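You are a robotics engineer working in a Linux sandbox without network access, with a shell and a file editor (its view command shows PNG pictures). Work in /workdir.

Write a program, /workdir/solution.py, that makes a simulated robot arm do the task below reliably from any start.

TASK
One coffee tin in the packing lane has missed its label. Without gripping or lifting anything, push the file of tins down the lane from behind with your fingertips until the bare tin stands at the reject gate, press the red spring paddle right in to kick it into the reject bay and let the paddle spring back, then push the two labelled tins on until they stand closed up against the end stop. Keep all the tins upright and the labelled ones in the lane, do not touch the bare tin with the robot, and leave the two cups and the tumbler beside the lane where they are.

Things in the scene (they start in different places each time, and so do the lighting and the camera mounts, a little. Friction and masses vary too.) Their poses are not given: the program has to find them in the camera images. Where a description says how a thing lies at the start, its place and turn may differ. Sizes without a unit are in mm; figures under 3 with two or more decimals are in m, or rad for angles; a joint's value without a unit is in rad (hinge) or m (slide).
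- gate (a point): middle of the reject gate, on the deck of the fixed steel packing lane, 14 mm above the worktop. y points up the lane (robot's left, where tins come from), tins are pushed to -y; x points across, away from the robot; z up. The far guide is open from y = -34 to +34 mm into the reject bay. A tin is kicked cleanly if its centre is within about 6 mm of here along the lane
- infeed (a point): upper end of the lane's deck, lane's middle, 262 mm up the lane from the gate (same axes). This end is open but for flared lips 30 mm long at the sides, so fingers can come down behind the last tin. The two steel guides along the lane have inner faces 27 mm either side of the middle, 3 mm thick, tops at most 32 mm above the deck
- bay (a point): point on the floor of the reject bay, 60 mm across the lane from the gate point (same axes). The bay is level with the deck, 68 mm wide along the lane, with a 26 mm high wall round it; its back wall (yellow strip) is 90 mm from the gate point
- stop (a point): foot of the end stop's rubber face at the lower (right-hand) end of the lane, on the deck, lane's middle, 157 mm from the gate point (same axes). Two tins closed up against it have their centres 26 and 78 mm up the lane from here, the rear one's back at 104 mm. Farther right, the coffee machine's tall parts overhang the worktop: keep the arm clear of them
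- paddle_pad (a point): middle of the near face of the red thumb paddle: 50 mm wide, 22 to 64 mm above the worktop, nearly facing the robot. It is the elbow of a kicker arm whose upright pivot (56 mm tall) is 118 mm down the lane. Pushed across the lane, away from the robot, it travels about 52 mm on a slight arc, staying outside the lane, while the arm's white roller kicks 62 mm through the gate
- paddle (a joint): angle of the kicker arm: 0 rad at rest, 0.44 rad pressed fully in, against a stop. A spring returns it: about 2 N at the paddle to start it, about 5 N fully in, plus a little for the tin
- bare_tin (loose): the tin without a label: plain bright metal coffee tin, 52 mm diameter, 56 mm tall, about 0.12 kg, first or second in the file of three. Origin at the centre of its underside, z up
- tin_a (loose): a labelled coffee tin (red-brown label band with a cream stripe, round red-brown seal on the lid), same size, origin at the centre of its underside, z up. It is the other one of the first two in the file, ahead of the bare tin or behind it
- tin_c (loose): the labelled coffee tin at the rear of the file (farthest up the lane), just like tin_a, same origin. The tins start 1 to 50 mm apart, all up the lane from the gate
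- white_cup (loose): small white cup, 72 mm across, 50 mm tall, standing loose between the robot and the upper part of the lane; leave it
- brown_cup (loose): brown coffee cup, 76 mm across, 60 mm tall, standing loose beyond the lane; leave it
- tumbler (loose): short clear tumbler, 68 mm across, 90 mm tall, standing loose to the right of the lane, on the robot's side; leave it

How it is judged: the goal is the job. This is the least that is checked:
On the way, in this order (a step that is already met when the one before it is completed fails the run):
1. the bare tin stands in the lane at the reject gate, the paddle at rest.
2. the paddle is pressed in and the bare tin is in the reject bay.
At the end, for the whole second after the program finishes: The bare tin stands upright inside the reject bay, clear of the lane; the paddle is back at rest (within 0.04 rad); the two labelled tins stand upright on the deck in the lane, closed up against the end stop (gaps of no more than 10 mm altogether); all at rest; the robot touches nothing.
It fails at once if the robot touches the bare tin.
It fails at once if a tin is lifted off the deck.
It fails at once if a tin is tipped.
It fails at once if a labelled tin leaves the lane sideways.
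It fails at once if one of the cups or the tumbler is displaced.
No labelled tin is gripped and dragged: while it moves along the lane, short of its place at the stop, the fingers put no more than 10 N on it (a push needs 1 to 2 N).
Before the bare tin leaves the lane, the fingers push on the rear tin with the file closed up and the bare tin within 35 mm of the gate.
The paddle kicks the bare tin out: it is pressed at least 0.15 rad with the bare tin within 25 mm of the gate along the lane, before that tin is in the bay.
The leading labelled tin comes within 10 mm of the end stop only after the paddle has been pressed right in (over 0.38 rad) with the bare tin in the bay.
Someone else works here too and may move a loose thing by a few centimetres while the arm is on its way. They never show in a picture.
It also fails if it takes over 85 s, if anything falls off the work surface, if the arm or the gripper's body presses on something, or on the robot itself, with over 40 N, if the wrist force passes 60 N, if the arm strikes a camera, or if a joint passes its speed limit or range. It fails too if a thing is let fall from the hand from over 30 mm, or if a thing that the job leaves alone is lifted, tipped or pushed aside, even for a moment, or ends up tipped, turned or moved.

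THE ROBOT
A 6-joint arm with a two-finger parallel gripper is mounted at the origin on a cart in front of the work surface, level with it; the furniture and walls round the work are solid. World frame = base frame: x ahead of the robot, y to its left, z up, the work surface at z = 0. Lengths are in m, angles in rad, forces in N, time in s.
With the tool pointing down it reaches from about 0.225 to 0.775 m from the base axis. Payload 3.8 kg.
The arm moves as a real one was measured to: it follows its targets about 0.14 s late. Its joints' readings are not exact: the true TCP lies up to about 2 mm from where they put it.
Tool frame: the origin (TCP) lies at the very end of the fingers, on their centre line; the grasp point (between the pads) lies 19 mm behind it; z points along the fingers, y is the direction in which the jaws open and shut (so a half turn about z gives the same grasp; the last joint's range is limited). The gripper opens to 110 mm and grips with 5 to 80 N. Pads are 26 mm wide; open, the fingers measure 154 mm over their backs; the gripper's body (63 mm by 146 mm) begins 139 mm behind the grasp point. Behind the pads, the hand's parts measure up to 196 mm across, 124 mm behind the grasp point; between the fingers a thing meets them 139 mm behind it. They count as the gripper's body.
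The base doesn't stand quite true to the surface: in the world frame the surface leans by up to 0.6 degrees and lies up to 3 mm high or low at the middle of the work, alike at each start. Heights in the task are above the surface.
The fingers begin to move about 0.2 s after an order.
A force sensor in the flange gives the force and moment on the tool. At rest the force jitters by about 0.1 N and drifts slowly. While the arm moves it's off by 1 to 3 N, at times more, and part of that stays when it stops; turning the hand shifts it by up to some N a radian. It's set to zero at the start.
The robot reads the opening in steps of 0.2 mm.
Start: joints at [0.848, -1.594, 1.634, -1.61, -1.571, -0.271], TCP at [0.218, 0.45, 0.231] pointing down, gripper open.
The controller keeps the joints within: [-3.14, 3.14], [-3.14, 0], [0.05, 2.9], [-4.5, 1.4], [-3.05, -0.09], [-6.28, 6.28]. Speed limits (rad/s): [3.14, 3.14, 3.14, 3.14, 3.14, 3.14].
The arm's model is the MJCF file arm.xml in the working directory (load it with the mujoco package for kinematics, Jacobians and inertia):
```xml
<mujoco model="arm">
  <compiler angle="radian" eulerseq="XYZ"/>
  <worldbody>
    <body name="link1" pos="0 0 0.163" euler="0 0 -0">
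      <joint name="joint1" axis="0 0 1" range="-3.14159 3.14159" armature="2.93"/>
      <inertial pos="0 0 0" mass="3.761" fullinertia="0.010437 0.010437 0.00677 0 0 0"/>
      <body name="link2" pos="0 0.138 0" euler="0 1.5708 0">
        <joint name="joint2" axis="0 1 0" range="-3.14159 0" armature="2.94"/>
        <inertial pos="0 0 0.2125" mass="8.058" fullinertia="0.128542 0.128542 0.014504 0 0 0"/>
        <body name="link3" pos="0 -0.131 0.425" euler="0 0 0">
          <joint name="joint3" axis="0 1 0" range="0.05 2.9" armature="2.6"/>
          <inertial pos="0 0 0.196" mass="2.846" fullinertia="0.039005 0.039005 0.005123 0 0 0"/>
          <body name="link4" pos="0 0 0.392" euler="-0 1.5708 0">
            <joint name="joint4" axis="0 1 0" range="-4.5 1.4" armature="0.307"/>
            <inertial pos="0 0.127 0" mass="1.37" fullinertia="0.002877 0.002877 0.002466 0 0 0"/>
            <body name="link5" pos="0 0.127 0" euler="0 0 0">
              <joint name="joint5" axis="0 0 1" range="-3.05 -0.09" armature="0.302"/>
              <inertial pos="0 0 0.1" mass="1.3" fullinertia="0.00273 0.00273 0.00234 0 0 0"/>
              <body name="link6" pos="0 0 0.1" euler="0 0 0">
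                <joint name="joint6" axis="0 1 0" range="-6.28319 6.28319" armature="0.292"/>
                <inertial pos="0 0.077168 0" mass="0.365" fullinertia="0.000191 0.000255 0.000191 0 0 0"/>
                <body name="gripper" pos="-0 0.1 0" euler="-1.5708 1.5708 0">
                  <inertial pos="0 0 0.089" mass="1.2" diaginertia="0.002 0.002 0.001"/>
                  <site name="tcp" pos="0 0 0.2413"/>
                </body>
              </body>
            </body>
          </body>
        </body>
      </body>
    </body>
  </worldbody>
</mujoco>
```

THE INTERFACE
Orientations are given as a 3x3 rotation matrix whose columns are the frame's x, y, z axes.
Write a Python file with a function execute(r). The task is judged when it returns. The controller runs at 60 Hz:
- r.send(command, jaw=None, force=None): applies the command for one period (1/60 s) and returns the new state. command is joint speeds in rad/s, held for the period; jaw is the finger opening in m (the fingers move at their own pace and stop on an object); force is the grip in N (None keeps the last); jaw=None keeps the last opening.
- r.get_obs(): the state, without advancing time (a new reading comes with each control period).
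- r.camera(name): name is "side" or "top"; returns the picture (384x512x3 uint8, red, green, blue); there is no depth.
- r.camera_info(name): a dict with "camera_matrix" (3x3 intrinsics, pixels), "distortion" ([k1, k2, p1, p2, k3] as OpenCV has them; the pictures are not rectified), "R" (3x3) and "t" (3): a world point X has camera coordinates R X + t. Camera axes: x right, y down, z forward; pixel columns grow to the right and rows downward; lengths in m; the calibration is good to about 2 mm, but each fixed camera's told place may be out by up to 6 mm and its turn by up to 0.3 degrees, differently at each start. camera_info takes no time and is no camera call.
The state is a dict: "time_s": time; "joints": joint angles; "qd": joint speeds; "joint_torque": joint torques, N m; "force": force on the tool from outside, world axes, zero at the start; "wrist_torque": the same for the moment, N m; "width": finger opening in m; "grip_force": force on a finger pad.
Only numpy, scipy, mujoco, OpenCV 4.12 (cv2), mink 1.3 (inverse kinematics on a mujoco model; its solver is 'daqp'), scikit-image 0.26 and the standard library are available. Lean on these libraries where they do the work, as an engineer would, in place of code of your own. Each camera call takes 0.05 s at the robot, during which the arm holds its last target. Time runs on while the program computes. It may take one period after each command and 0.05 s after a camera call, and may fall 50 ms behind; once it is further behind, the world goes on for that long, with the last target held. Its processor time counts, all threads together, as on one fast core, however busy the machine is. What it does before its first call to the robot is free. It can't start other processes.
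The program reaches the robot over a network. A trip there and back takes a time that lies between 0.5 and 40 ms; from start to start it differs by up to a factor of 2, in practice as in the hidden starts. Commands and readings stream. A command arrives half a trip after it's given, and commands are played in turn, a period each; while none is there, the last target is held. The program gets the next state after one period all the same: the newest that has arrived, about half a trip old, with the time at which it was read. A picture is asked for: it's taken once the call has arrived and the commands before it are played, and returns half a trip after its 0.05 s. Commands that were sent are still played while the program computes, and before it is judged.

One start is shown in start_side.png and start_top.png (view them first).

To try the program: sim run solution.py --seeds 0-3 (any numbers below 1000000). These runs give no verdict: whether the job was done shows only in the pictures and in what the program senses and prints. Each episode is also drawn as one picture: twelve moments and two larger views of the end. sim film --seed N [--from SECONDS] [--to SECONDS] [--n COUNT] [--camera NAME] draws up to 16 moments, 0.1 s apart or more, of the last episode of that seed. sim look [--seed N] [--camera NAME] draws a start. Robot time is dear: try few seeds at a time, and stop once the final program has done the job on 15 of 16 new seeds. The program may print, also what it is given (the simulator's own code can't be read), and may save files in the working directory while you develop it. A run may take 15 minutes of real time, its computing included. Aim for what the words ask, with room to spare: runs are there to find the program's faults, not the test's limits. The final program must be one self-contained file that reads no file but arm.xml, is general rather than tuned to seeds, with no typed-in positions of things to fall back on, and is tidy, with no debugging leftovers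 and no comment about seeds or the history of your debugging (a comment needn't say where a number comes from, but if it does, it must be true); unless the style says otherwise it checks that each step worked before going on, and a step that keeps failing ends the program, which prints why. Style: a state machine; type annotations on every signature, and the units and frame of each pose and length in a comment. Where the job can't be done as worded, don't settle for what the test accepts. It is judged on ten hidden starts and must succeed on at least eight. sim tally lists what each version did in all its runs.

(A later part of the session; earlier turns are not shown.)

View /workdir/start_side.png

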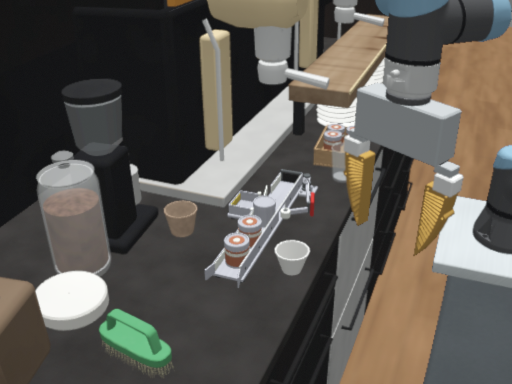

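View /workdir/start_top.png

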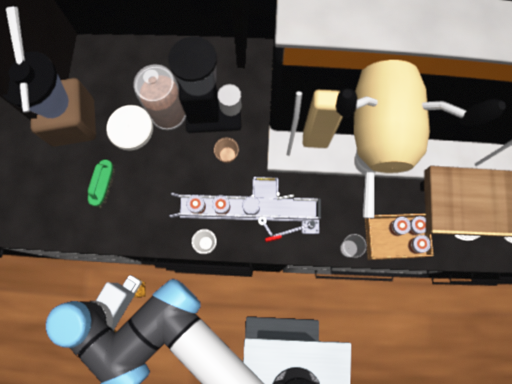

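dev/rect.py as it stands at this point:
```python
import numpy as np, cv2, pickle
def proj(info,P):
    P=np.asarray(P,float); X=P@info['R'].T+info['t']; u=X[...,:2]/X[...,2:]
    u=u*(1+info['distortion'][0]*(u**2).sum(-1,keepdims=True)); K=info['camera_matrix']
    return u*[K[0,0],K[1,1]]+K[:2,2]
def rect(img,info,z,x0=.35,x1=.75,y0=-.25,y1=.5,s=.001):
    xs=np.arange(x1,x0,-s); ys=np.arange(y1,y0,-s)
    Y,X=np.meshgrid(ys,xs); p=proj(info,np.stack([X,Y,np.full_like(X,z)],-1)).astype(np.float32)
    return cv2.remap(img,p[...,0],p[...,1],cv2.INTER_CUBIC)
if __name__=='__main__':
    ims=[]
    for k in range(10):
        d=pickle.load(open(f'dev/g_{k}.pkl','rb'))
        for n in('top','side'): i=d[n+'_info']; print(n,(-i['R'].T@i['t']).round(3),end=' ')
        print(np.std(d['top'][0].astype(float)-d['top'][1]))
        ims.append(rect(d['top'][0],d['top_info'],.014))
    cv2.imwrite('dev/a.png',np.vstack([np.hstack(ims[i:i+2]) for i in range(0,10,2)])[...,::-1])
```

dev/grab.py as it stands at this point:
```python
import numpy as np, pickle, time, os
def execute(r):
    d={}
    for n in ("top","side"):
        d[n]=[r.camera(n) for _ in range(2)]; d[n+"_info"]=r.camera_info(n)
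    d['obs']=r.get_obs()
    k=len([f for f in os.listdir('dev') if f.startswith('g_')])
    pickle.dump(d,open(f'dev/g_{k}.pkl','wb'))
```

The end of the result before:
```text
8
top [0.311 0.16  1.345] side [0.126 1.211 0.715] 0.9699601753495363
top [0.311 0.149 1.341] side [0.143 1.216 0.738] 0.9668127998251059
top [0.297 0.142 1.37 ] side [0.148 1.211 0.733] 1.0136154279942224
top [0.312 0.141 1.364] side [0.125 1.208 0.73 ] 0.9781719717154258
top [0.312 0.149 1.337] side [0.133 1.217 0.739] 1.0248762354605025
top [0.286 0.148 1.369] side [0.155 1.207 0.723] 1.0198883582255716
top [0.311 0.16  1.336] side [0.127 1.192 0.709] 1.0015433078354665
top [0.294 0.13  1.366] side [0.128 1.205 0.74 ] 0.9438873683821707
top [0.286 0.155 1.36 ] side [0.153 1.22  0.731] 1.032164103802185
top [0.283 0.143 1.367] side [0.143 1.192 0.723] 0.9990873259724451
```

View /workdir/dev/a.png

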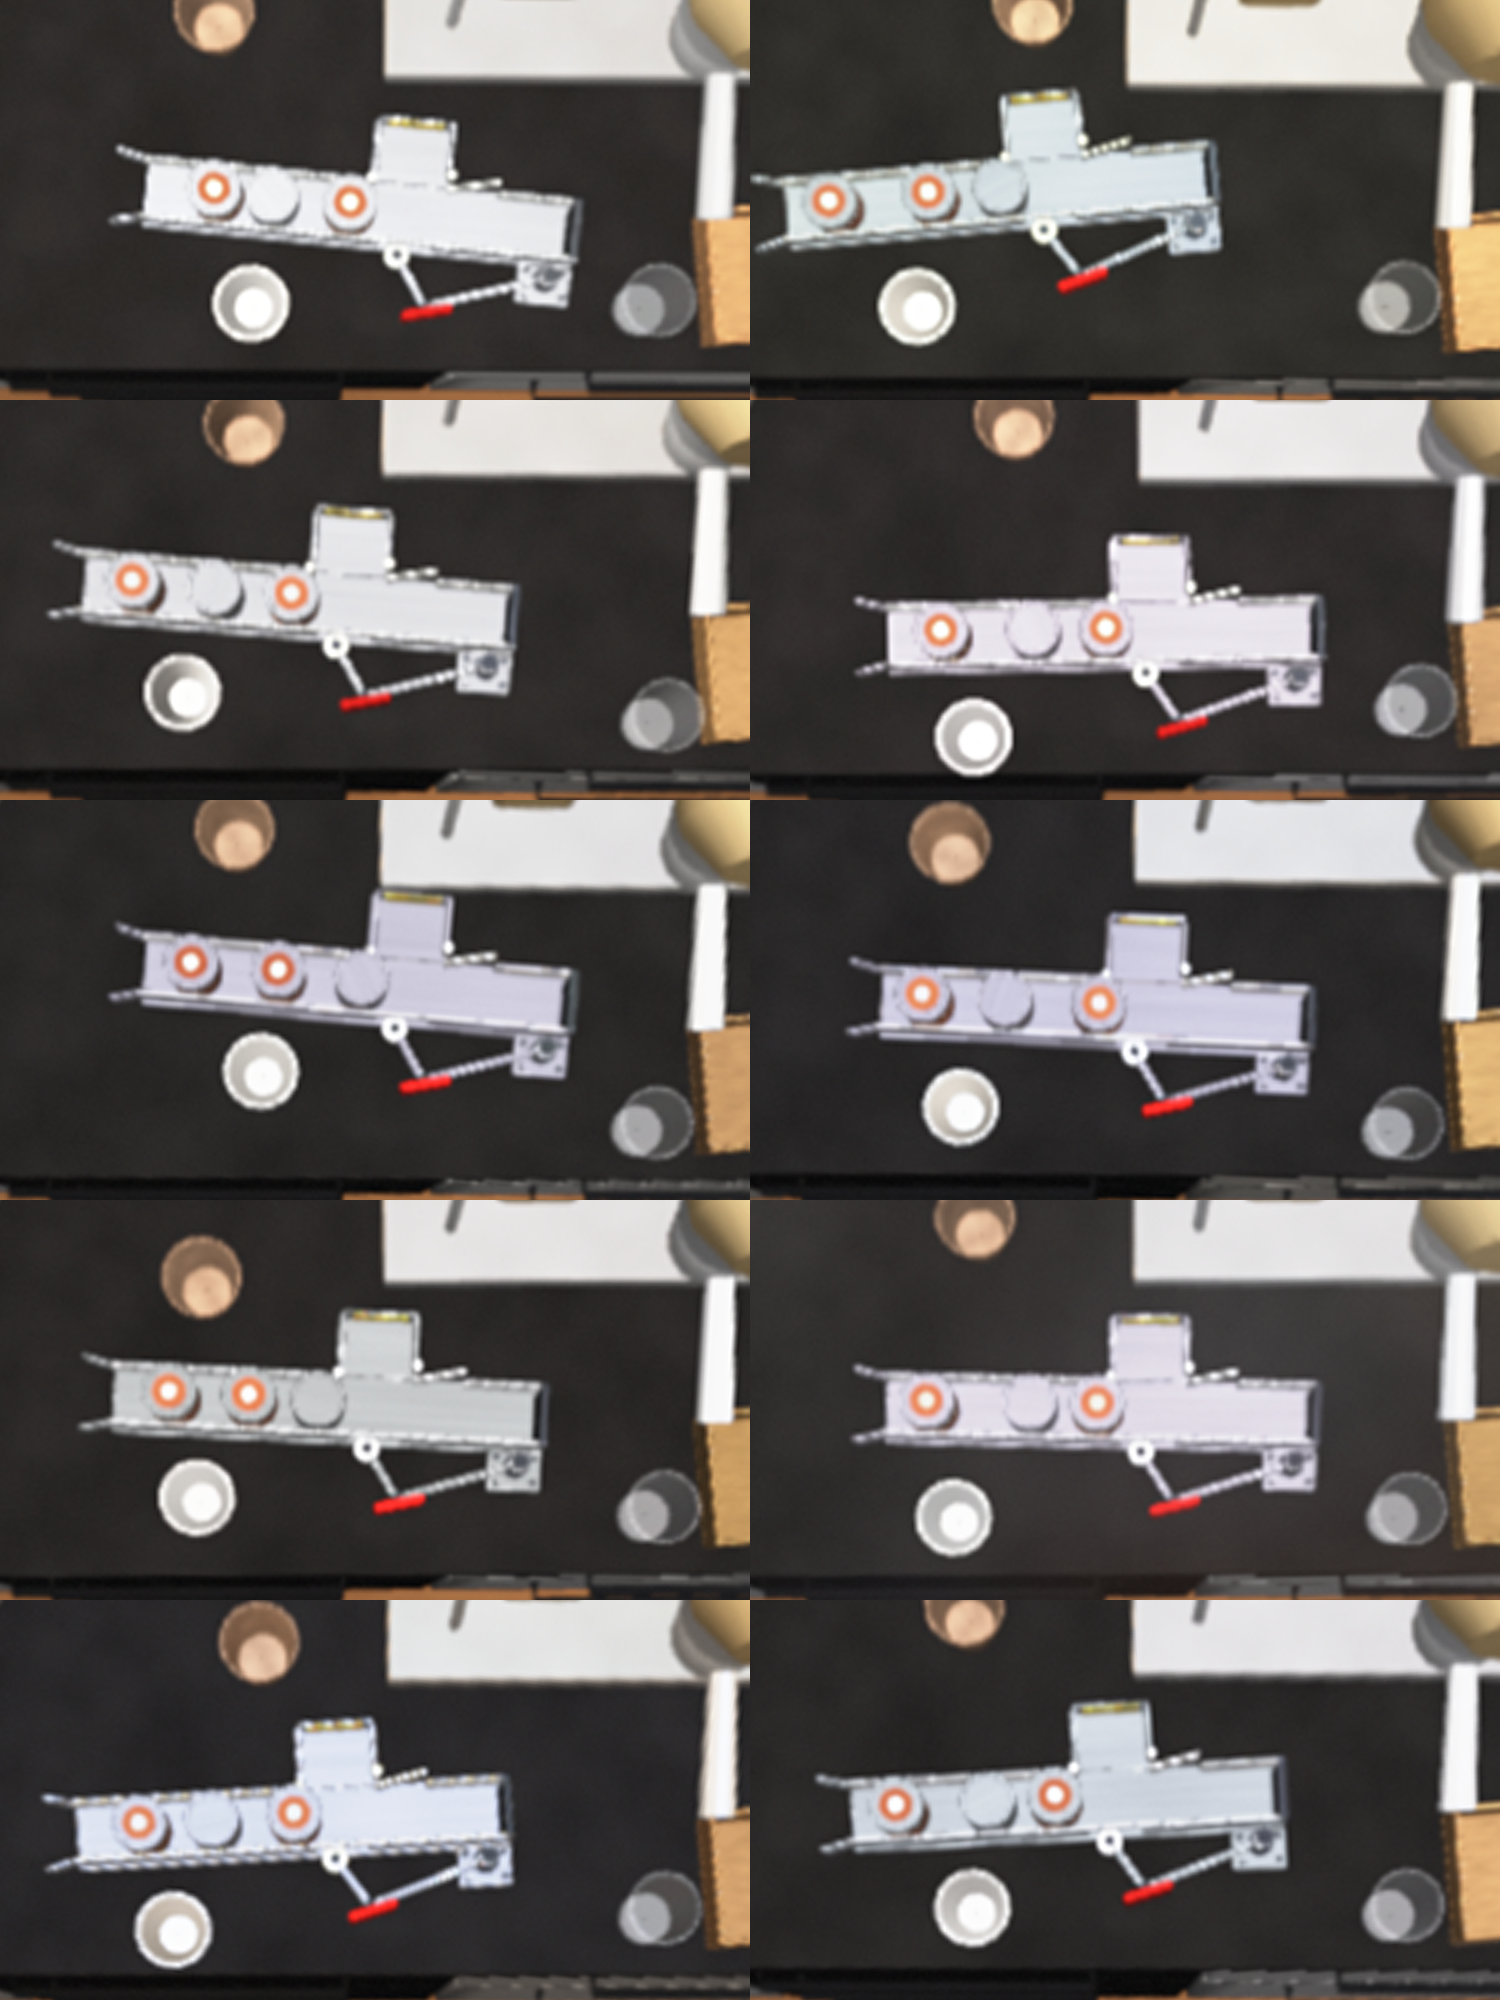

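```bash
cd /workdir; cat > dev/fit.py <<'E'
import sys; sys.path.insert(0,'dev')
from rect import *
import time
def l2w(l,P):
    c,s=np.cos(l[2]),np.sin(l[2]); return np.asarray(P,float)@np.array([[c,s,0],[-s,c,0],[0,0,1]])+[l[0],l[1],0]
def samp(img,info,l,xs,ys,z):
    X,Y=np.meshgrid(xs,ys,indexing='ij'); p=proj(info,l2w(l,np.stack([X,Y,np.full_like(X,z)],-1))).astype(np.float32)
    return cv2.remap(img,p[...,0],p[...,1],cv2.INTER_CUBIC)
def coarse(img,info):
    g=img.min(2).astype(np.float32); s=.004
    tx=np.arange(-.06,.11,s); ty=np.arange(-.18,.29,s); X,Y=np.meshgrid(tx,ty,indexing='ij')
    T=(((abs(X)<.032)&(Y>-.157)&(Y<.262))|((X>0)&(X<.095)&(abs(Y)<.037))).astype(np.float32)
    best=(-1,)
    xs=np.arange(.2,.9,s); ys=np.arange(-.5,.7,s)
    for a in np.radians(np.arange(-16,17,2)):
        m=cv2.matchTemplate(samp(g,info,(0,0,a),xs,ys,.014),T,cv2.TM_CCOEFF_NORMED)
        i,j=np.unravel_index(m.argmax(),m.shape)
        if m[i,j]>best[0]: best=(m[i,j],*l2w((0,0,a),[xs[i]-tx[0],ys[j]-ty[0],0])[:2],a)
    return best
def edge(img,info,l,p,n,half=.012):
    # outermost crossing dark->bright along -n
    t=np.arange(half,-half,-.0005); P=np.array(p)+t[:,None]*np.array([*n,0])
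    u=proj(info,l2w(l,P)).astype(np.float32); v=cv2.remap(img,u[None,:,0],u[None,:,1],cv2.INTER_LINEAR)[0]
    thr=(v[:4].mean()+img_deck)/2; k=np.argmax(v>thr)
    if k==0: return np.nan
    return np.interp(thr,v[k-1:k+1],t[k-1:k+1])
if __name__=='__main__':
  acc=[];L=[]
  for k in range(10):
    d=pickle.load(open(f'dev/g_{k}.pkl','rb')); img=d['top'][0]; info=d['top_info']
    t=time.process_time(); b=coarse(img,info); t=time.process_time()-t; l=np.array(b[1:])
    g=img.astype(np.float32).mean(2)
    img_deck=np.median(samp(g,info,l,np.arange(-.015,.015,.002),np.arange(-.14,-.04,.002),.014))
    for it in range(3):
        ys=np.r_[np.arange(-.145,-.1,.005),np.arange(.05,.25,.005)]
        far=np.array([edge(g,info,l,(.03,y,.046),(1,0)) for y in ys])
        yn=np.r_[np.arange(-.1,-.03,.005),np.arange(.04,.25,.005)]
        near=np.array([edge(g,info,l,(-.03,y,.014),(-1,0)) for y in yn])
        inf=np.nanmedian([edge(g,info,l,(x,.262,.014),(0,1)) for x in np.arange(-.015,.016,.003)])
        st=np.nanmedian([edge(g,info,l,(x,-.157,.014),(0,-1),.008) for x in np.arange(-.015,.016,.003)])
        b1=np.nanmedian([edge(g,info,l,(x,.037,.04),(0,1)) for x in np.arange(.05,.085,.003)])
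        b2=np.nanmedian([edge(g,info,l,(x,-.037,.04),(0,-1)) for x in np.arange(.05,.085,.003)])
        bk=np.nanmedian([edge(g,info,l,(.093,y,.04),(1,0)) for y in np.arange(-.03,.03,.003)])
        from scipy.stats import theilslopes
        f=theilslopes(far[~np.isnan(far)],ys[~np.isnan(far)]); n=theilslopes(near[~np.isnan(near)],yn[~np.isnan(near)])
        dx=(f[1]-n[1])/2; dy=(inf-st)/2; da=-(f[0]-n[0])/2
        l=np.array([*l2w(l,[dx,dy,0])[:2],l[2]+da])
    # seals
    xs=np.arange(-.03,.0301,.001); ys=np.arange(-.15,.28,.001)
    I=samp(img.astype(np.float32),info,l,xs,ys,.07); c=np.clip(I[...,0]-I[...,2]-20,0,None)
    from scipy import ndimage as ni
    lab,n_=ni.label(c>30); S=[]
    for i in range(1,n_+1):
        m=ni.binary_fill_holes(lab==i)
        if m.sum()>500: q=ni.center_of_mass(m); S.append((round(q[0]-30,1),round(q[1]-150,1),int(m.sum())))
    print(k,round(b[0],2),round(t,2),l.round(4),(np.array([f[1],n[1],f[0]+n[0],inf,st,b1,b2,bk])*1e3).round(1),[tuple(map(float,s)) for s in S])
    acc.append(samp(img.astype(np.float32),info,l,np.arange(.12,-.14,-.0004),np.arange(.31,-.19,-.0004),.04)); L.append(l)
  cv2.imwrite('dev/a.png',np.mean(acc,0)[...,::-1]); np.save('dev/L.npy',L)
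E
python dev/fit.py
```

View /workdir/dev/a.png

```text
0 0.87 0.18 [ 0.5304  0.0937 -0.1015] [2.6 2.6 1.  1.  1.  3.4 1.3 2.6] [(2.3, 57.5, 799.0), (2.3, 188.6, 781.0)]
1 0.81 0.15 [0.5565 0.2024 0.088 ] [ 1.7  2.   0.5 -0.1 -0.2  1.5  2.8  1.6] [(1.4, 208.5, 834.0), (1.7, 113.0, 845.0)]
2 0.86 0.15 [ 0.5405  0.1541 -0.083 ] [2.4 2.2 0.6 1.4 1.4 2.1 2.6 1.9] [(1.7, 52.4, 861.0), (1.6, 205.7, 846.0)]
3 0.88 0.14 [0.5137 0.0991 0.0158] [2.1 1.4 3.4 1.6 1.5 3.7 0.3 2.2] [(1.1, 45.2, 835.0), (1.2, 203.6, 824.0)]
4 0.82 0.18 [ 0.5566  0.0955 -0.0869] [  1.8   2.1   3.3  -0.5  -0.6   3.9   1.3 -11.4] [(2.5, 124.4, 805.0), (2.0, 208.3, 797.0)]
5 0.86 0.16 [ 0.5338  0.1073 -0.0483] [ 1.8  3.1 -1.4  0.2 -0.1  1.7  1.4  2.4] [(1.2, 43.8, 842.0), (1.5, 213.6, 834.0)]
6 0.84 0.13 [ 0.5373  0.1251 -0.0514] [2.7 2.6 0.2 0.6 0.6 3.8 1.7 2.5] [(1.3, 199.5, 920.0), (2.4, 123.0, 915.0)]
7 0.86 0.17 [ 0.534   0.1017 -0.0217] [2.  2.1 0.4 0.5 0.6 3.6 1.7 2. ] [(1.1, 214.5, 836.0), (2.4, 50.6, 824.0)]
8 0.86 0.17 [0.5272 0.1599 0.0568] [ 2.7  2.7 -0.4  1.   1.1  2.9  2.2  2.2] [(1.8, 193.3, 774.0), (2.7, 44.3, 772.0)]
9 0.85 0.15 [0.5448 0.1358 0.0515] [ 2.9  3.3 -5.2  1.   1.2  2.9  2.   2.2] [(0.9, 210.5, 812.0), (2.1, 57.6, 812.0)]
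/workdir/dev/fit.py:43: RuntimeWarning: All-NaN slice encountered
  bk=np.nanmedian([edge(g,info,l,(.093,y,.04),(1,0)) for y in np.arange(-.03,.03,.003)])
[ WARN:0@5.384] global loadsave.cpp:1063 imwrite_ Unsupported depth image for selected encoder is fallbacked to CV_8U.
```

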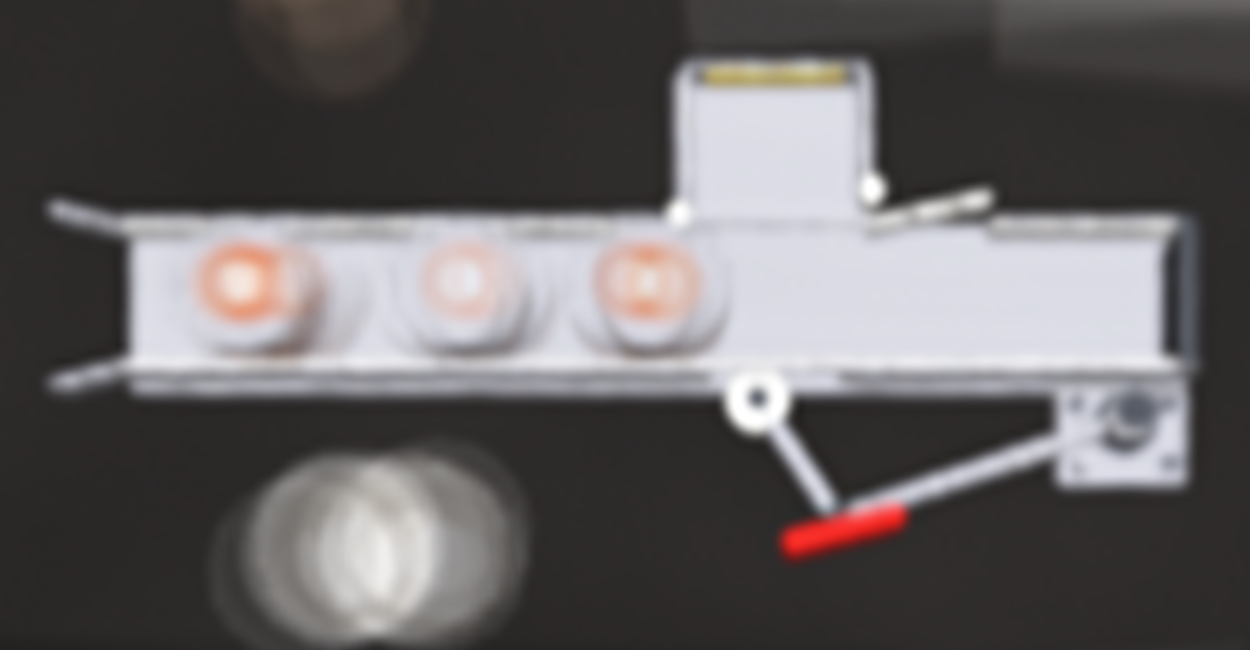

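```bash
cd /workdir; cat > dev/exp1.py <<'E'
import sys; sys.path.insert(0,'dev')
import numpy as np, mujoco, mink, pickle
from scipy.spatial.transform import Rotation as Ro, Slerp
DT=1/60
class Arm:
    def __init__(s,r):
        s.m=mujoco.MjModel.from_xml_path('arm.xml'); s.c=mink.Configuration(s.m); s.c2=mink.Configuration(s.m)
        s.t=mink.FrameTask('tcp','site',1.,1.); s.r=r; s.o=r.get_obs(); s.c.update(s.o['joints']); s.log=[]; s.tag=0
    def pose(s):
        T=s.c.get_transform_frame_to_world('tcp','site'); return T.translation().copy(),T.rotation().as_matrix()
    def step(s,p,R,jaw=None):
        s.t.set_target(mink.SE3.from_rotation_and_translation(mink.SO3.from_matrix(R),p))
        v=mink.solve_ik(s.c,[s.t],DT,'daqp',1e-6); s.c.integrate_inplace(v,DT); s.o=s.r.send(v,jaw=jaw)
        s.c2.update(s.o['joints']); s.p=s.c2.get_transform_frame_to_world('tcp','site').translation().copy()
        s.log.append([s.o['time_s'],s.tag,*p,*s.p,*s.o['force'],s.o['width']])
    def move(s,p,R,T,jaw=None):
        p0,R0=s.pose(); sl=Slerp([0,1],Ro.from_matrix([R0,R])); n=int(T*60)
        for i in range(1,n+1):
            u=i/n; u=u**3*(10-15*u+6*u*u); s.step(p0+(np.array(p)-p0)*u,sl(u).as_matrix(),jaw)
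    def hold(s,T,jaw=None):
        p,R=s.pose()
        for i in range(int(T*60)): s.step(p,R,jaw)
    def probe(s,d,v,L,thr):
        p,R=s.pose(); s.hold(.3); f0=np.mean([l[8:11] for l in s.log[-6:]],0)
        for i in range(int(L/v*60)):
            p=p+d*v*DT; s.step(p,R)
            if -(s.o['force']-f0)@d>thr: break
        s.hold(.3)
def execute(r):
    a=Arm(r); p,R=a.pose(); print(p,R)
    l=np.load('dev/L.npy')[0]; Rl=Ro.from_euler('z',l[2]).as_matrix(); W=lambda x,y,z:Rl@[x,y,z]+[l[0],l[1],0]
    base=np.array([[0,-1,0],[-1,0,0],[0,0,-1.]])
    if (Rl@base)[:,0]@R[:,0]<0: base=base@np.diag([-1,-1,1]); print('flip')
    ims=[]
    for yaw in (-20,70):
        a.move([.3,.68,.36],Ro.from_euler('z',-yaw,degrees=True).as_matrix()@base,2,0.); a.hold(.4); ims.append(r.camera('side')); print(a.o['joints'],a.o['width'])
    Rp=Rl@Ro.from_euler('x',-12,degrees=True).as_matrix()@base
    a.move(W(0,.28,.12),Rp,2.5); a.hold(.3); ims+= [r.camera('side'),r.camera('top')]; print(a.o['joints'],a.c.q)
    a.tag=1; a.move(W(0,.265,.04),Rp,1.2); a.tag=2;a.probe(np.array([0,0,-1.]),.008,.035,3)
    a.tag=3;a.move(a.pose()[0]+[0,0,.012],Rp,.5); c=a.pose()[0]
    a.tag=4;a.probe(Rl[:,0],.008,.025,3); a.tag=5;a.move(c,Rp,.6)
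    a.tag=6;a.probe(-Rl[:,0],.008,.025,3); a.tag=7;a.move(c,Rp,.6)
    a.tag=8;a.probe(-Rl[:,1],.04,.13,7); ims+= [r.camera('side'),r.camera('top')]
    pickle.dump((ims,np.array(a.log),r.camera_info('side')),open('dev/e1.pkl','wb'))
E
sim run dev/exp1.py --seeds 0; cat > dev/pl.py <<'E'
import pickle,numpy as np,cv2
ims,L,_=pickle.load(open('dev/e1.pkl','rb'))
cv2.imwrite('dev/a.png',cv2.resize(np.vstack([np.hstack(ims[i:i+2]) for i in (0,2,4)]),None,fx=1.6,fy=1.6,interpolation=cv2.INTER_CUBIC)[...,::-1])
l=np.load('dev/L.npy')[0];c,s=np.cos(l[2]),np.sin(l[2]);R=np.array([[c,-s,0],[s,c,0],[0,0,1]])
np.set_printoptions(suppress=True,precision=1,linewidth=150)
for t in (2,4,6,8):
    A=L[L[:,1]==t]; print(t)
    idx=list(range(0,len(A)-36,12))+list(range(len(A)-36,len(A),2))
    for a in A[idx]: print(round(a[0],2),(a[2:5]-[l[0],l[1],0])@R*1e3,(a[5:8]-[l[0],l[1],0])@R*1e3,a[8:11]@R)
E
python dev/pl.py; python -c "import matplotlib"
```

View /workdir/dev/a.png

```text
seed 0: ran (24.94 s)
  peaks (forces smoothed over 0.04 s; joint_speed as a share of its limit): {'wrist_N': 7.95, 'joint_speed': 0.7}
  printed:
    [0.21828651 0.44983246 0.23109935] [[-4.36585633e-01 -8.99662706e-01 -2.98125732e-06]
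     [-8.99662706e-01  4.36585633e-01 -3.58095209e-06]
     [ 4.52322316e-06  1.11873379e-06 -1.00000000e+00]]
    [ 0.971592 -0.731136  0.063948 -0.89334  -1.570248 -0.948252] 0.000426
    [ 0.971592 -0.731136  0.063936 -0.893328 -1.57026   0.622476] 0.000426
    [ 0.4764   -1.027896  1.199388 -1.612764 -1.745844 -0.982716] [ 0.47637979 -1.02789404  1.18546898 -1.61279738 -1.745847   -0.98280665]
seed 0 drawn, picture: /workdir/pics/film_11_0.png
1 run
2
9.02 [  0. 265.  40.] [ -5.8 261.6  35.3] [-4.1 -1.2 -1.8]
9.22 [  0. 265.  40.] [ -5.7 261.4  34.1] [-4.2 -1.2 -1.9]
9.43 [  0.  265.   39.1] [ -5.7 261.4  33.9] [-4.1 -0.9 -1.4]
9.62 [  0.  265.   37.5] [ -5.7 261.4  32.6] [-3.6 -0.8 -1.4]
9.82 [  0.  265.   35.9] [ -5.8 261.4  31. ] [-3.5 -1.2 -1.7]
10.02 [  0.  265.   34.3] [ -5.8 261.4  29.4] [-4.1 -1.  -2.1]
10.22 [  0.  265.   32.7] [ -5.8 261.4  27.8] [-4.  -0.6 -1.4]
10.42 [  0.  265.   31.1] [ -5.8 261.4  26.2] [-3.4 -0.7 -1.4]
10.62 [  0.  265.   29.5] [ -5.8 261.4  24.6] [-3.6 -0.7 -1.4]
10.82 [  0.  265.   27.9] [ -5.8 261.4  23. ] [-3.8 -1.  -1.3]
11.02 [  0.  265.   26.3] [ -5.8 261.3  21.4] [-3.7 -0.6 -1.6]
11.22 [  0.  265.   24.7] [ -5.9 261.3  19.9] [-3.8 -0.7 -2. ]
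11.42 [  0.  265.   23.1] [ -5.9 261.3  18.3] [-3.9 -1.  -2.4]
11.62 [  0.  265.   21.5] [ -5.9 261.3  16.7] [-4.1 -0.6 -1.5]
11.82 [  0.  265.   19.9] [ -5.9 261.3  15.1] [-3.6 -0.6 -1.7]
11.89 [  0.  265.   19.3] [ -5.9 261.3  14.5] [-3.  -1.  -2.2]
11.92 [  0.  265.   19.1] [ -5.9 261.3  14.3] [-3.4 -0.8 -1.8]
11.96 [  0.  265.   18.8] [ -5.9 261.3  14. ] [-3.  -0.5 -2. ]
11.99 [  0.  265.   18.5] [ -5.9 261.3  13.7] [-3.3 -0.5 -1.8]
12.02 [  0.  265.   18.3] [ -5.9 261.3  13.5] [-3.5 -1.1 -1.9]
12.06 [  0. 265.  18.] [ -5.9 261.3  13.2] [-3.4 -0.6 -1.4]
12.09 [  0.  265.   17.7] [ -5.9 261.3  13. ] [-3.3 -0.7 -0.4]
12.12 [  0.  265.   17.5] [ -5.9 261.3  12.8] [-3.5 -1.1  0.4]
12.16 [  0.  265.   17.2] [ -5.8 261.3  12.6] [-3.9 -0.8  1.2]
12.19 [ -0.  265.   17.1] [ -5.8 261.3  12.4] [-4.2 -1.3  2.2]
12.22 [ -0.  265.   17.1] [ -5.8 261.3  12.2] [-4.8 -1.   3.5]
12.26 [ -0.  265.   17.1] [ -5.7 261.3  12.1] [-4.8 -1.1  4.4]
12.29 [ -0.  265.   17.1] [ -5.7 261.3  12. ] [-5.3 -1.4  5.1]
12.32 [ -0.  265.   17.1] [ -5.7 261.3  12. ] [-5.4 -1.3  5.5]
12.36 [ -0.  265.   17.1] [ -5.7 261.3  11.9] [-5.2 -1.4  5.4]
12.39 [ -0.  265.   17.1] [ -5.7 261.3  11.9] [-5.3 -1.3  5.8]
12.42 [ -0.  265.   17.1] [ -5.7 261.3  11.9] [-5.4 -1.2  5.5]
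12.46 [ -0.  265.   17.1] [ -5.7 261.3  11.9] [-5.6 -1.3  5.7]
4
12.99 [ -0.  265.   29.1] [ -5.8 261.4  21.7] [-3.5 -1.3 -2.1]
13.19 [ -0.  265.   29.1] [ -5.8 261.4  23.1] [-3.4 -0.6 -2.5]
13.39 [  0.9 265.   29.1] [ -5.7 261.4  23.2] [-3.4 -0.8 -2.4]
13.59 [  2.5 265.   29.1] [ -4.3 261.4  23.2] [-3.9 -0.6 -2.6]
13.79 [  4.1 265.   29.1] [ -2.7 261.4  23.2] [-4.1 -1.  -2.4]
13.99 [  5.7 265.   29.1] [ -1.1 261.4  23.2] [-4.6 -0.5 -1.7]
14.19 [  7.3 265.   29.1] [  0.5 261.4  23.2] [-4.4 -0.7 -2.1]
14.39 [  8.9 265.   29.1] [  2.1 261.4  23.2] [-4.4 -0.7 -2.2]
14.59 [ 10.5 265.   29.1] [  3.7 261.4  23.2] [-4.3 -0.7 -2.5]
14.79 [ 12.1 265.   29.1] [  5.3 261.4  23.2] [-4.3 -0.8 -2.4]
14.99 [ 13.7 265.   29.1] [  6.9 261.5  23.1] [-4.1 -0.6 -2.3]
15.19 [ 15.3 265.   29.1] [  8.5 261.5  23.1] [-4.2 -0.5 -2. ]
15.39 [ 16.9 265.   29.1] [ 10.1 261.5  23.1] [-4.3 -1.2 -2.2]
15.51 [ 17.9 265.   29.1] [ 11.  261.5  23.1] [-4.5 -1.1 -2.4]
15.54 [ 18.1 265.   29.1] [ 11.3 261.5  23.1] [-4.5 -1.2 -2.3]
15.58 [ 18.4 265.   29.1] [ 11.6 261.5  23.1] [-4.4 -1.4 -2. ]
15.61 [ 18.7 265.   29.1] [ 11.8 261.5  23.1] [-4.2 -1.1 -2.4]
15.64 [ 18.9 265.   29.1] [ 12.1 261.5  23.1] [-3.7 -1.  -2.5]
15.68 [ 19.2 265.   29.1] [ 12.4 261.5  23.1] [-3.8 -0.8 -2.3]
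15.71 [ 19.5 265.   29.1] [ 12.6 261.5  23.1] [-4.3 -0.4 -1.9]
15.74 [ 19.7 265.   29.1] [ 12.8 261.5  23.1] [-5.  -0.6 -1.9]
15.78 [ 20.  265.   29.1] [ 13.  261.5  23.1] [-6.4 -0.6 -2.1]
15.81 [ 20.1 265.   29.1] [ 13.1 261.5  23. ] [-7.5 -1.  -1.5]
15.84 [ 20.1 265.   29.1] [ 13.2 261.5  23. ] [-8.8 -0.8 -1.3]
15.88 [ 20.1 265.   29.1] [ 13.3 261.5  23. ] [-9.8 -1.1 -0.4]
15.91 [ 20.1 265.   29.1] [ 13.4 261.5  22.9] [-10.5  -0.8  -0.5]
15.94 [ 20.1 265.   29.1] [ 13.4 261.5  22.9] [-10.7  -0.8  -0.3]
15.98 [ 20.1 265.   29.1] [ 13.4 261.5  22.9] [-11.1  -0.8  -0.1]
16.01 [ 20.1 265.   29.1] [ 13.4 261.5  22.9] [-11.1  -1.    0. ]
16.04 [ 20.1 265.   29.1] [ 13.4 261.6  22.9] [-11.1  -1.4  -0.1]
16.08 [ 20.1 265.   29.1] [ 13.4 261.5  22.9] [-11.3  -1.2   0.1]
6
16.71 [ -0.  265.   29.1] [ -4.  261.4  23.2] [-3.9 -0.1 -2.3]
16.91 [ -0.  265.   29.1] [ -5.7 261.4  23.2] [-3.  -0.7 -2.4]
17.11 [ -0.9 265.   29.1] [ -6.  261.3  23.2] [-3.1 -0.6 -2.1]
17.31 [ -2.5 265.   29.1] [ -7.3 261.3  23.2] [-3.6 -0.8 -2.6]
17.51 [ -4.1 265.   29.1] [ -8.9 261.3  23.2] [-3.2 -1.6 -2.9]
17.71 [ -5.7 265.   29.1] [-10.5 261.3  23.2] [-4.  -1.2 -2.9]
17.91 [ -7.3 265.   29.1] [-12.1 261.3  23.2] [-3.6 -0.4 -2.9]
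18.11 [ -8.9 265.   29.1] [-13.7 261.3  23.2] [-3.2 -0.5 -2.3]
18.31 [-10.5 265.   29.1] [-15.3 261.3  23.2] [-3.1 -1.  -2.1]
18.51 [-12.1 265.   29.1] [-16.9 261.3  23.2] [-3.2 -0.8 -2. ]
18.54 [-12.4 265.   29.1] [-17.2 261.3  23.2] [-3.1 -0.8 -1.8]
18.58 [-12.7 265.   29.1] [-17.5 261.3  23.2] [-3.2 -0.8 -1.6]
18.61 [-12.9 265.   29.1] [-17.7 261.3  23.2] [-3.2 -0.9 -2.1]
18.64 [-13.2 265.   29.1] [-18.  261.3  23.2] [-3.  -0.7 -2.2]
18.68 [-13.5 265.   29.1] [-18.2 261.3  23.2] [-2.  -0.6 -2.4]
18.71 [-13.7 265.   29.1] [-18.4 261.3  23.3] [-1.7 -0.4 -1.9]
18.74 [-14.  265.   29.1] [-18.6 261.3  23.3] [-1.1 -0.7 -2.1]
18.77 [-14.3 265.   29.1] [-18.7 261.3  23.4] [-0.3 -0.6 -2.3]
18.81 [-14.4 265.   29.1] [-18.9 261.3  23.4] [ 0.9 -0.1 -2.2]
18.84 [-14.4 265.   29.1] [-19.  261.3  23.5] [ 1.4 -0.3 -2.8]
18.88 [-14.4 265.   29.1] [-19.1 261.3  23.5] [ 2.4 -0.4 -2.7]
18.91 [-14.4 265.   29.1] [-19.1 261.3  23.5] [ 3.3 -0.5 -2.7]
18.94 [-14.4 265.   29.1] [-19.2 261.2  23.6] [ 3.6 -0.6 -2.7]
18.98 [-14.4 265.   29.1] [-19.2 261.2  23.6] [ 3.4 -0.6 -2.9]
19.01 [-14.4 265.   29.1] [-19.2 261.2  23.6] [ 3.6 -0.4 -3.2]
19.04 [-14.4 265.   29.1] [-19.2 261.2  23.6] [ 3.8 -0.4 -3.1]
19.08 [-14.4 265.   29.1] [-19.2 261.2  23.6] [ 4.  -0.6 -3. ]
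8
19.71 [ -0.  265.   29.1] [ -7.1 261.3  23.2] [-4.1 -0.6 -1.6]
19.91 [ -0.  265.   29.1] [ -5.9 261.3  23.2] [-4.2 -0.6 -2. ]
20.11 [ -0.  260.3  29.1] [ -5.8 260.6  23.2] [-3.7 -0.4 -2. ]
20.31 [ -0.  252.3  29.1] [ -5.9 253.9  23.2] [-3.8  0.1 -2.4]
20.51 [ -0.  244.3  29.1] [ -6.  246.   23.2] [-3.6 -0.3 -2.6]
20.71 [ -0.  236.3  29.1] [ -6.  238.1  23.2] [-3.4  0.2 -3. ]
20.91 [ -0.  228.3  29.1] [ -6.1 230.1  23.2] [-4.  -0.4 -3. ]
21.11 [ -0.  220.3  29.1] [ -6.2 222.3  23.2] [-3.2  0.3 -1.8]
21.31 [ -0.  212.3  29.1] [ -6.2 214.3  23.2] [-4.6  0.8 -2.7]
21.51 [ -0.  204.3  29.1] [ -6.3 206.3  23.2] [-4.1  1.  -3. ]
21.71 [ -0.  196.3  29.1] [ -6.4 198.4  23.2] [-4.1  0.7 -2.9]
21.91 [ -0.  188.3  29.1] [ -6.4 190.5  23.2] [-3.7  0.5 -1.7]
22.11 [ -0.  180.3  29.1] [ -6.5 182.5  23.2] [-3.7  0.4 -2.6]
22.31 [ -0.  172.3  29.1] [ -6.6 174.6  23.2] [-3.6  1.  -2.6]
22.51 [ -0.  164.3  29.1] [ -6.6 166.7  23.2] [-3.9  1.  -2.4]
22.71 [ -0.  156.3  29.1] [ -6.7 158.7  23.2] [-3.2  0.7 -2.9]
22.91 [ -0.  148.3  29.1] [ -6.8 150.8  23.2] [-4.1  1.1 -2. ]
22.96 [ -0.  146.3  29.1] [ -6.8 148.8  23.2] [-4.4  0.8 -2.9]
22.99 [ -0.  145.   29.1] [ -6.8 147.5  23.2] [-4.4  0.5 -2.6]
23.02 [ -0.  143.7  29.1] [ -6.8 146.2  23.2] [-4.4  0.4 -2.6]
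23.06 [ -0.  142.3  29.1] [ -6.8 144.9  23.2] [-4.4 -0.2 -2.1]
23.09 [ -0.  141.   29.1] [ -6.8 143.5  23.2] [-4.   0.1 -2.5]
23.12 [ -0.  139.7  29.1] [ -6.8 142.2  23.2] [-4.2  0.5 -2.1]
23.16 [ -0.  138.3  29.1] [ -6.8 140.9  23.2] [-4.4  0.9 -2.8]
23.19 [ -0.  137.   29.1] [ -6.8 139.6  23.2] [-4.9  0.8 -3.1]
23.22 [ -0.  135.7  29.1] [ -6.8 138.2  23.2] [-4.8  1.3 -2.4]
23.26 [ -0.  135.   29.1] [ -6.8 136.9  23.2] [-4.4  0.8 -2.4]
23.29 [ -0.  135.   29.1] [ -6.9 135.6  23.2] [-4.   0.8 -2.6]
23.32 [ -0.  135.   29.1] [ -6.8 134.5  23.3] [-3.8  0.4 -2.7]
23.36 [ -0.  135.   29.1] [ -6.8 133.7  23.3] [-3.7  0.4 -2.7]
23.39 [ -0.  135.   29.1] [ -6.8 133.2  23.2] [-4.   0.4 -2.8]
23.42 [ -0.  135.   29.1] [ -6.9 132.9  23.2] [-3.6  0.6 -2.6]
23.46 [ -0.  135.   29.1] [ -6.9 132.7  23.3] [-3.8  0.6 -2.3]
23.49 [ -0.  135.   29.1] [ -6.9 132.6  23.2] [-3.7  1.1 -2.5]
23.52 [ -0.  135.   29.1] [ -6.9 132.5  23.2] [-3.9  0.9 -2.5]
Traceback (most recent call last):
  File "<string>", line 1, in <module>
    import matplotlib
ModuleNotFoundError: No module named 'matplotlib'
```

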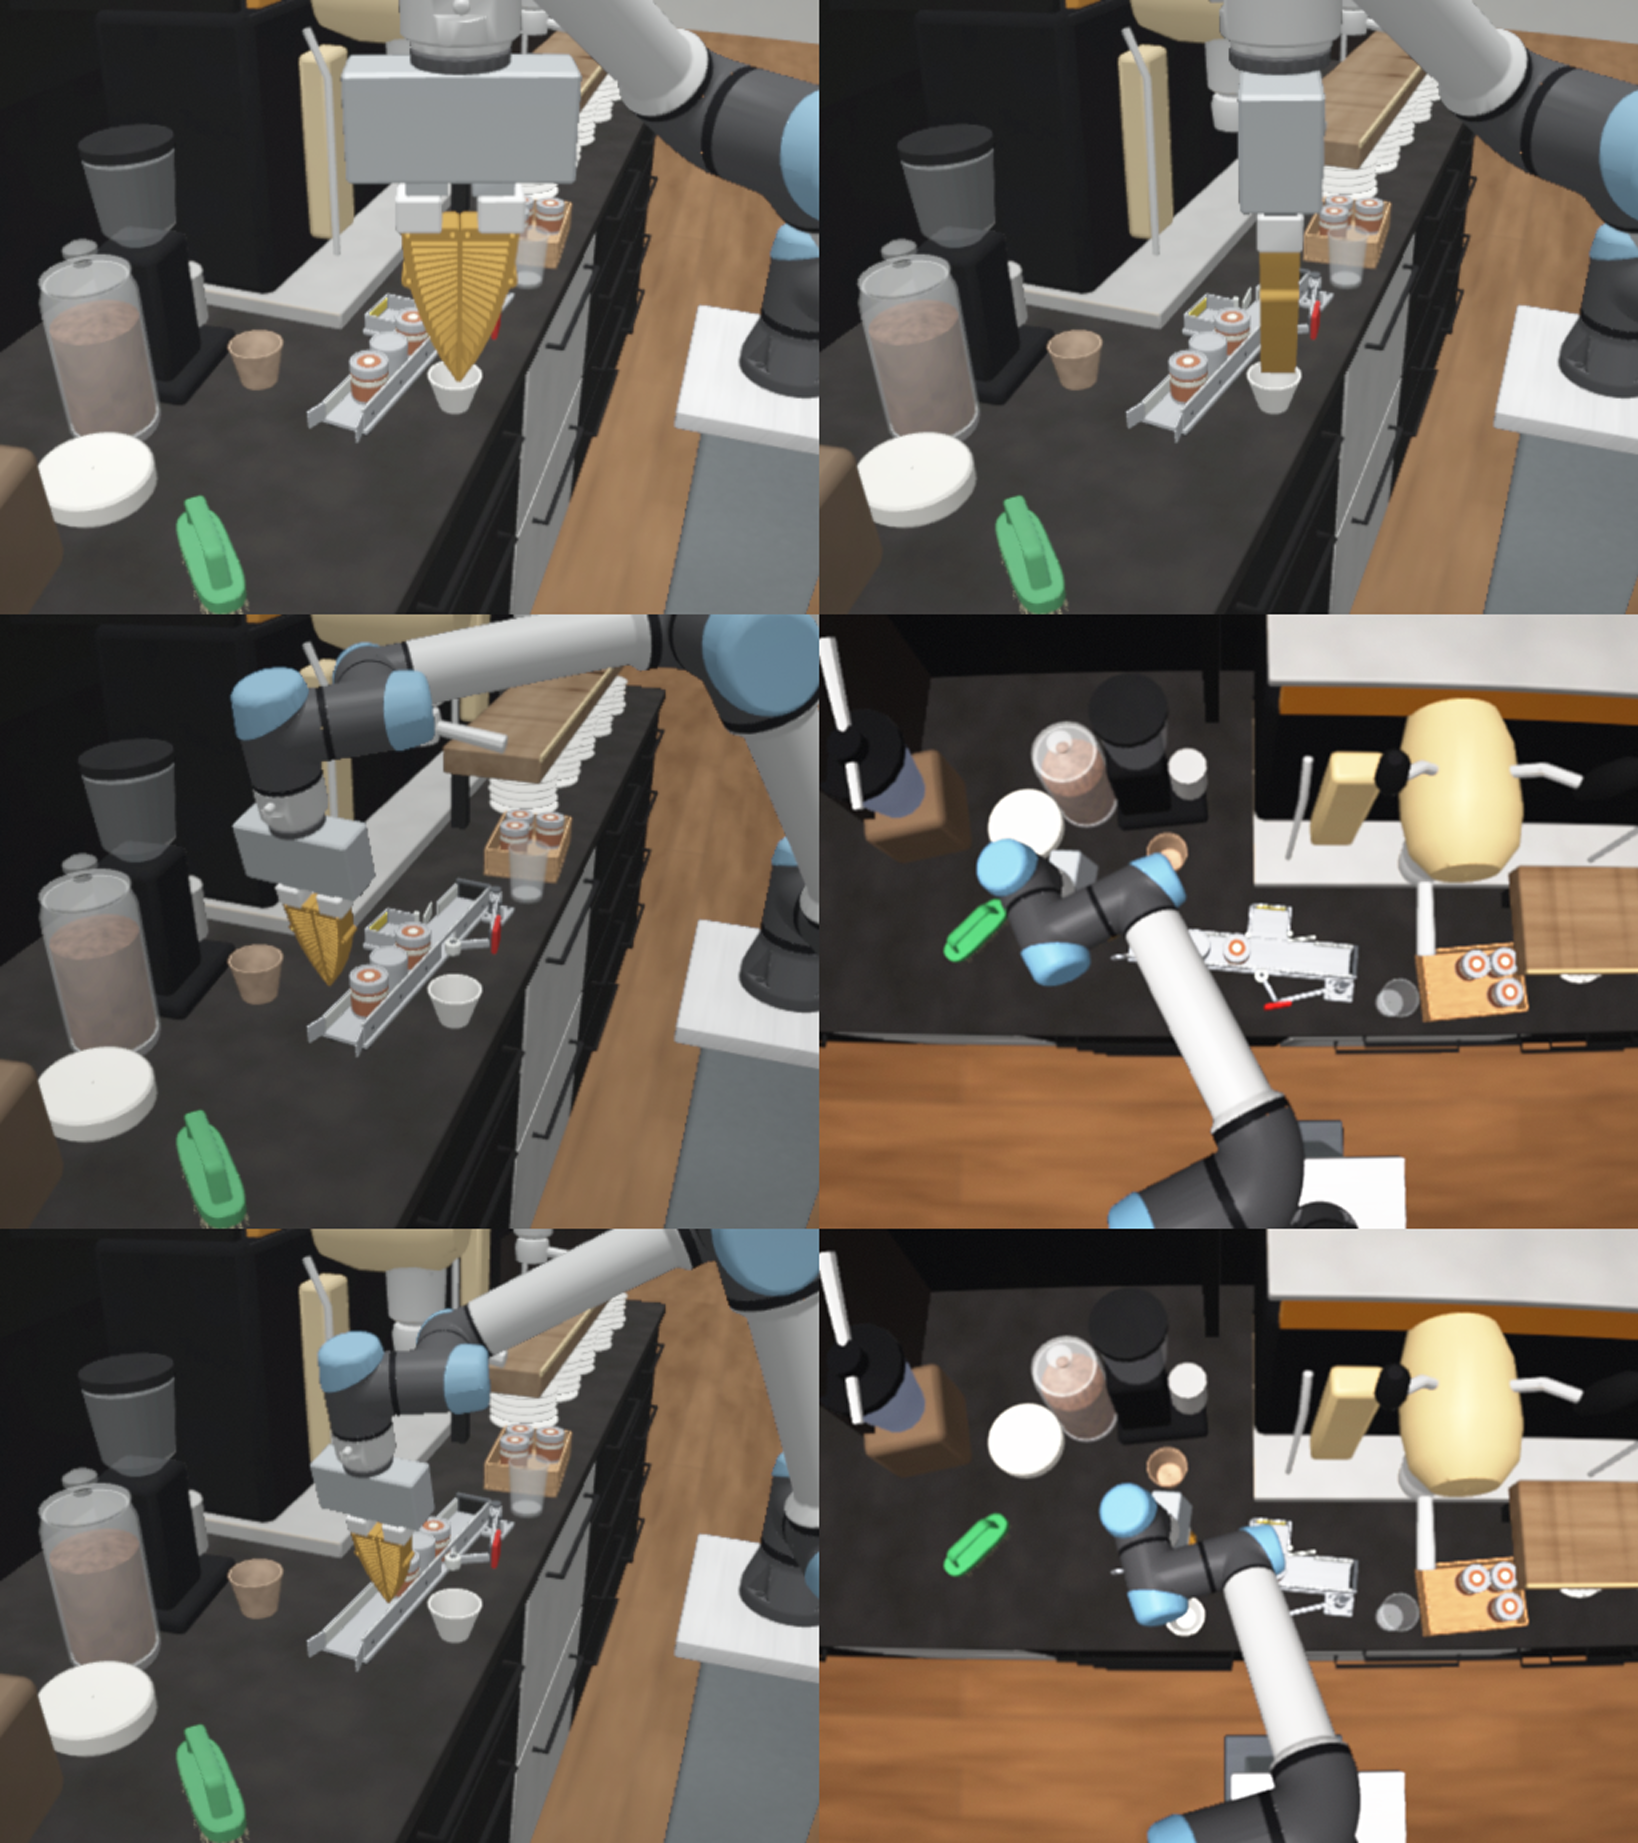

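```bash
cd /workdir; cat > dev/geo.py <<'E'
import sys; sys.path.insert(0,'dev')
from rect import *
import mujoco, mink
from scipy.spatial.transform import Rotation as Ro
np.set_printoptions(suppress=True,precision=3,linewidth=150)
ims,L,info=pickle.load(open('dev/e1.pkl','rb'))
m=mujoco.MjModel.from_xml_path('arm.xml'); c=mink.Configuration(m)
c.update(np.array([0.971592,-0.731136,0.063948,-0.89334,-1.570248,-0.948252])); T=c.get_transform_frame_to_world('tcp','site'); R=T.rotation().as_matrix(); p=T.translation()
sx=np.sign(R[:,0]@(-info['R'].T@info['t']-p))
Y,Z=np.meshgrid(np.arange(-.06,.06,.0005),np.arange(-.13,.02,.0005))
u=proj(info,p+sx*.013*R[:,0]+Y[...,None]*R[:,1]+Z[...,None]*R[:,2]).astype(np.float32)
I=cv2.remap(ims[0],u[...,0],u[...,1],cv2.INTER_LINEAR).astype(int); M=(I[...,0]-I[...,2]>45)&(I[...,1]-I[...,2]>30)
print([(round(Z[i,0]*1e3),M[i].sum()/2) for i in range(len(M)-1,60,-10)])
t=mink.FrameTask('tcp','site',1.,1.)
def ik(p,R):
    c.update(np.array([0.5,-1.2,1.4,-1.61,-1.571,-1.2])); t.set_target(mink.SE3.from_rotation_and_translation(mink.SO3.from_matrix(R),np.array(p)))
    for i in range(150): c.integrate_inplace(mink.solve_ik(c,[t],1,'daqp',1e-3)*.5,1)
    return c.q.copy(),np.linalg.norm(t.compute_error(c))
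base=np.diag([-1,1,-1.])
for l in [(.56,.21,-.1),(.56,.21,.1),(.51,.09,.1),(.56,.09,-.1)]:
  Rl=Ro.from_euler('z',l[2]).as_matrix()
  for tilt,roll in[(28,0),(28,8),(30,10)]:
    R=Rl@Ro.from_euler('xy',[-tilt,-roll],degrees=True).as_matrix()@base
    q,e=ik(Rl@[0,.28,.09]+[l[0],l[1],0],R); q2,e2=ik(Rl@[-.06,-.03,.04]+[l[0],l[1],0],R); w=c.data.body('link4').xpos.copy()
    q3,e3=ik(Rl@[-.1,.3,.12]+[l[0],l[1],0],R)
    a,b=c.data.body('link3').xpos,c.data.body('link4').xpos; cam=np.array([.3,.14,1.35])
    P=a+np.linspace(0,1,20)[:,None]*(b-a); P=cam+(P-cam)*((.07-cam[2])/(P[:,2]-cam[2]))[:,None]; P=(P-[l[0],l[1],0])@Rl
    print(l,tilt,roll,R[:,2],q,round(e,4),'wrist1 at paddle',w,'forearm shadow y',np.interp(0,P[:,0],P[:,1]).round(3))
# machine handle
d=pickle.load(open('dev/g_0.pkl','rb'))
cv2.imwrite('dev/a.png',np.hstack([d['top'][0],d['side'][0]])[...,::-1])
E
python dev/geo.py
```

```text
[(20, np.float64(0.0)), (15, np.float64(0.0)), (10, np.float64(0.0)), (5, np.float64(4.5)), (0, np.float64(10.5)), (-5, np.float64(17.0)), (-10, np.float64(22.5)), (-15, np.float64(28.0)), (-20, np.float64(32.5)), (-25, np.float64(37.5)), (-30, np.float64(42.0)), (-35, np.float64(46.5)), (-40, np.float64(50.0)), (-45, np.float64(54.0)), (-50, np.float64(61.0)), (-55, np.float64(65.0)), (-60, np.float64(66.0)), (-65, np.float64(65.0)), (-70, np.float64(69.0)), (-75, np.float64(79.0)), (-80, np.float64(79.0)), (-85, np.float64(77.5)), (-90, np.float64(79.0)), (-95, np.float64(79.0))]
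(0.56, 0.21, -0.1) 28 0 [-0.047 -0.467 -0.883] [ 0.667 -0.349  0.05  -0.921 -1.916  0.829] 0.0076 wrist1 at paddle [0.469 0.192 0.365] forearm shadow y 0.459
(0.56, 0.21, -0.1) 28 8 [ 0.075 -0.479 -0.874] [ 0.703 -0.542  0.456 -1.204 -1.998  0.899] 0.0 wrist1 at paddle [0.431 0.194 0.352] forearm shadow y 0.478
(0.56, 0.21, -0.1) 30 10 [ 0.1   -0.513 -0.853] [ 0.72  -0.525  0.436 -1.183 -2.039  0.938] 0.0 wrist1 at paddle [0.427 0.204 0.345] forearm shadow y 0.491
(0.56, 0.21, 0.1) 28 0 [ 0.047 -0.467 -0.883] [ 0.736 -0.681  0.704 -1.288 -1.958  0.696] 0.0 wrist1 at paddle [0.441 0.179 0.355] forearm shadow y 0.452
(0.56, 0.21, 0.1) 28 8 [ 0.169 -0.455 -0.874] [ 0.768 -0.78   0.912 -1.485 -2.032  0.754] 0.0 wrist1 at paddle [0.402 0.174 0.34 ] forearm shadow y 0.445
(0.56, 0.21, 0.1) 30 10 [ 0.2   -0.482 -0.853] [ 0.785 -0.772  0.914 -1.483 -2.074  0.792] 0.0 wrist1 at paddle [0.395 0.182 0.333] forearm shadow y 0.458
(0.51, 0.09, 0.1) 28 0 [ 0.047 -0.467 -0.883] [ 0.656 -1.03   1.312 -1.579 -1.981  0.613] 0.0 wrist1 at paddle [0.361 0.071 0.345] forearm shadow y 0.4
(0.51, 0.09, 0.1) 28 8 [ 0.169 -0.455 -0.874] [ 0.69  -1.096  1.447 -1.742 -2.047  0.669] 0.0 wrist1 at paddle [0.321 0.066 0.329] forearm shadow y 0.395
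(0.51, 0.09, 0.1) 30 10 [ 0.2   -0.482 -0.853] [ 0.711 -1.088  1.453 -1.745 -2.09   0.708] 0.0 wrist1 at paddle [0.314 0.074 0.32 ] forearm shadow y 0.408
(0.56, 0.09, -0.1) 28 0 [-0.047 -0.467 -0.883] [ 0.551 -0.769  0.862 -1.352 -1.954  0.711] 0.0 wrist1 at paddle [0.438 0.083 0.356] forearm shadow y 0.424
(0.56, 0.09, -0.1) 28 8 [ 0.075 -0.479 -0.874] [ 0.584 -0.852  1.037 -1.529 -2.028  0.772] 0.0 wrist1 at paddle [0.398 0.086 0.341] forearm shadow y 0.419
(0.56, 0.09, -0.1) 30 10 [ 0.1   -0.513 -0.853] [ 0.602 -0.843  1.037 -1.525 -2.07   0.811] 0.0 wrist1 at paddle [0.393 0.095 0.333] forearm shadow y 0.432
```

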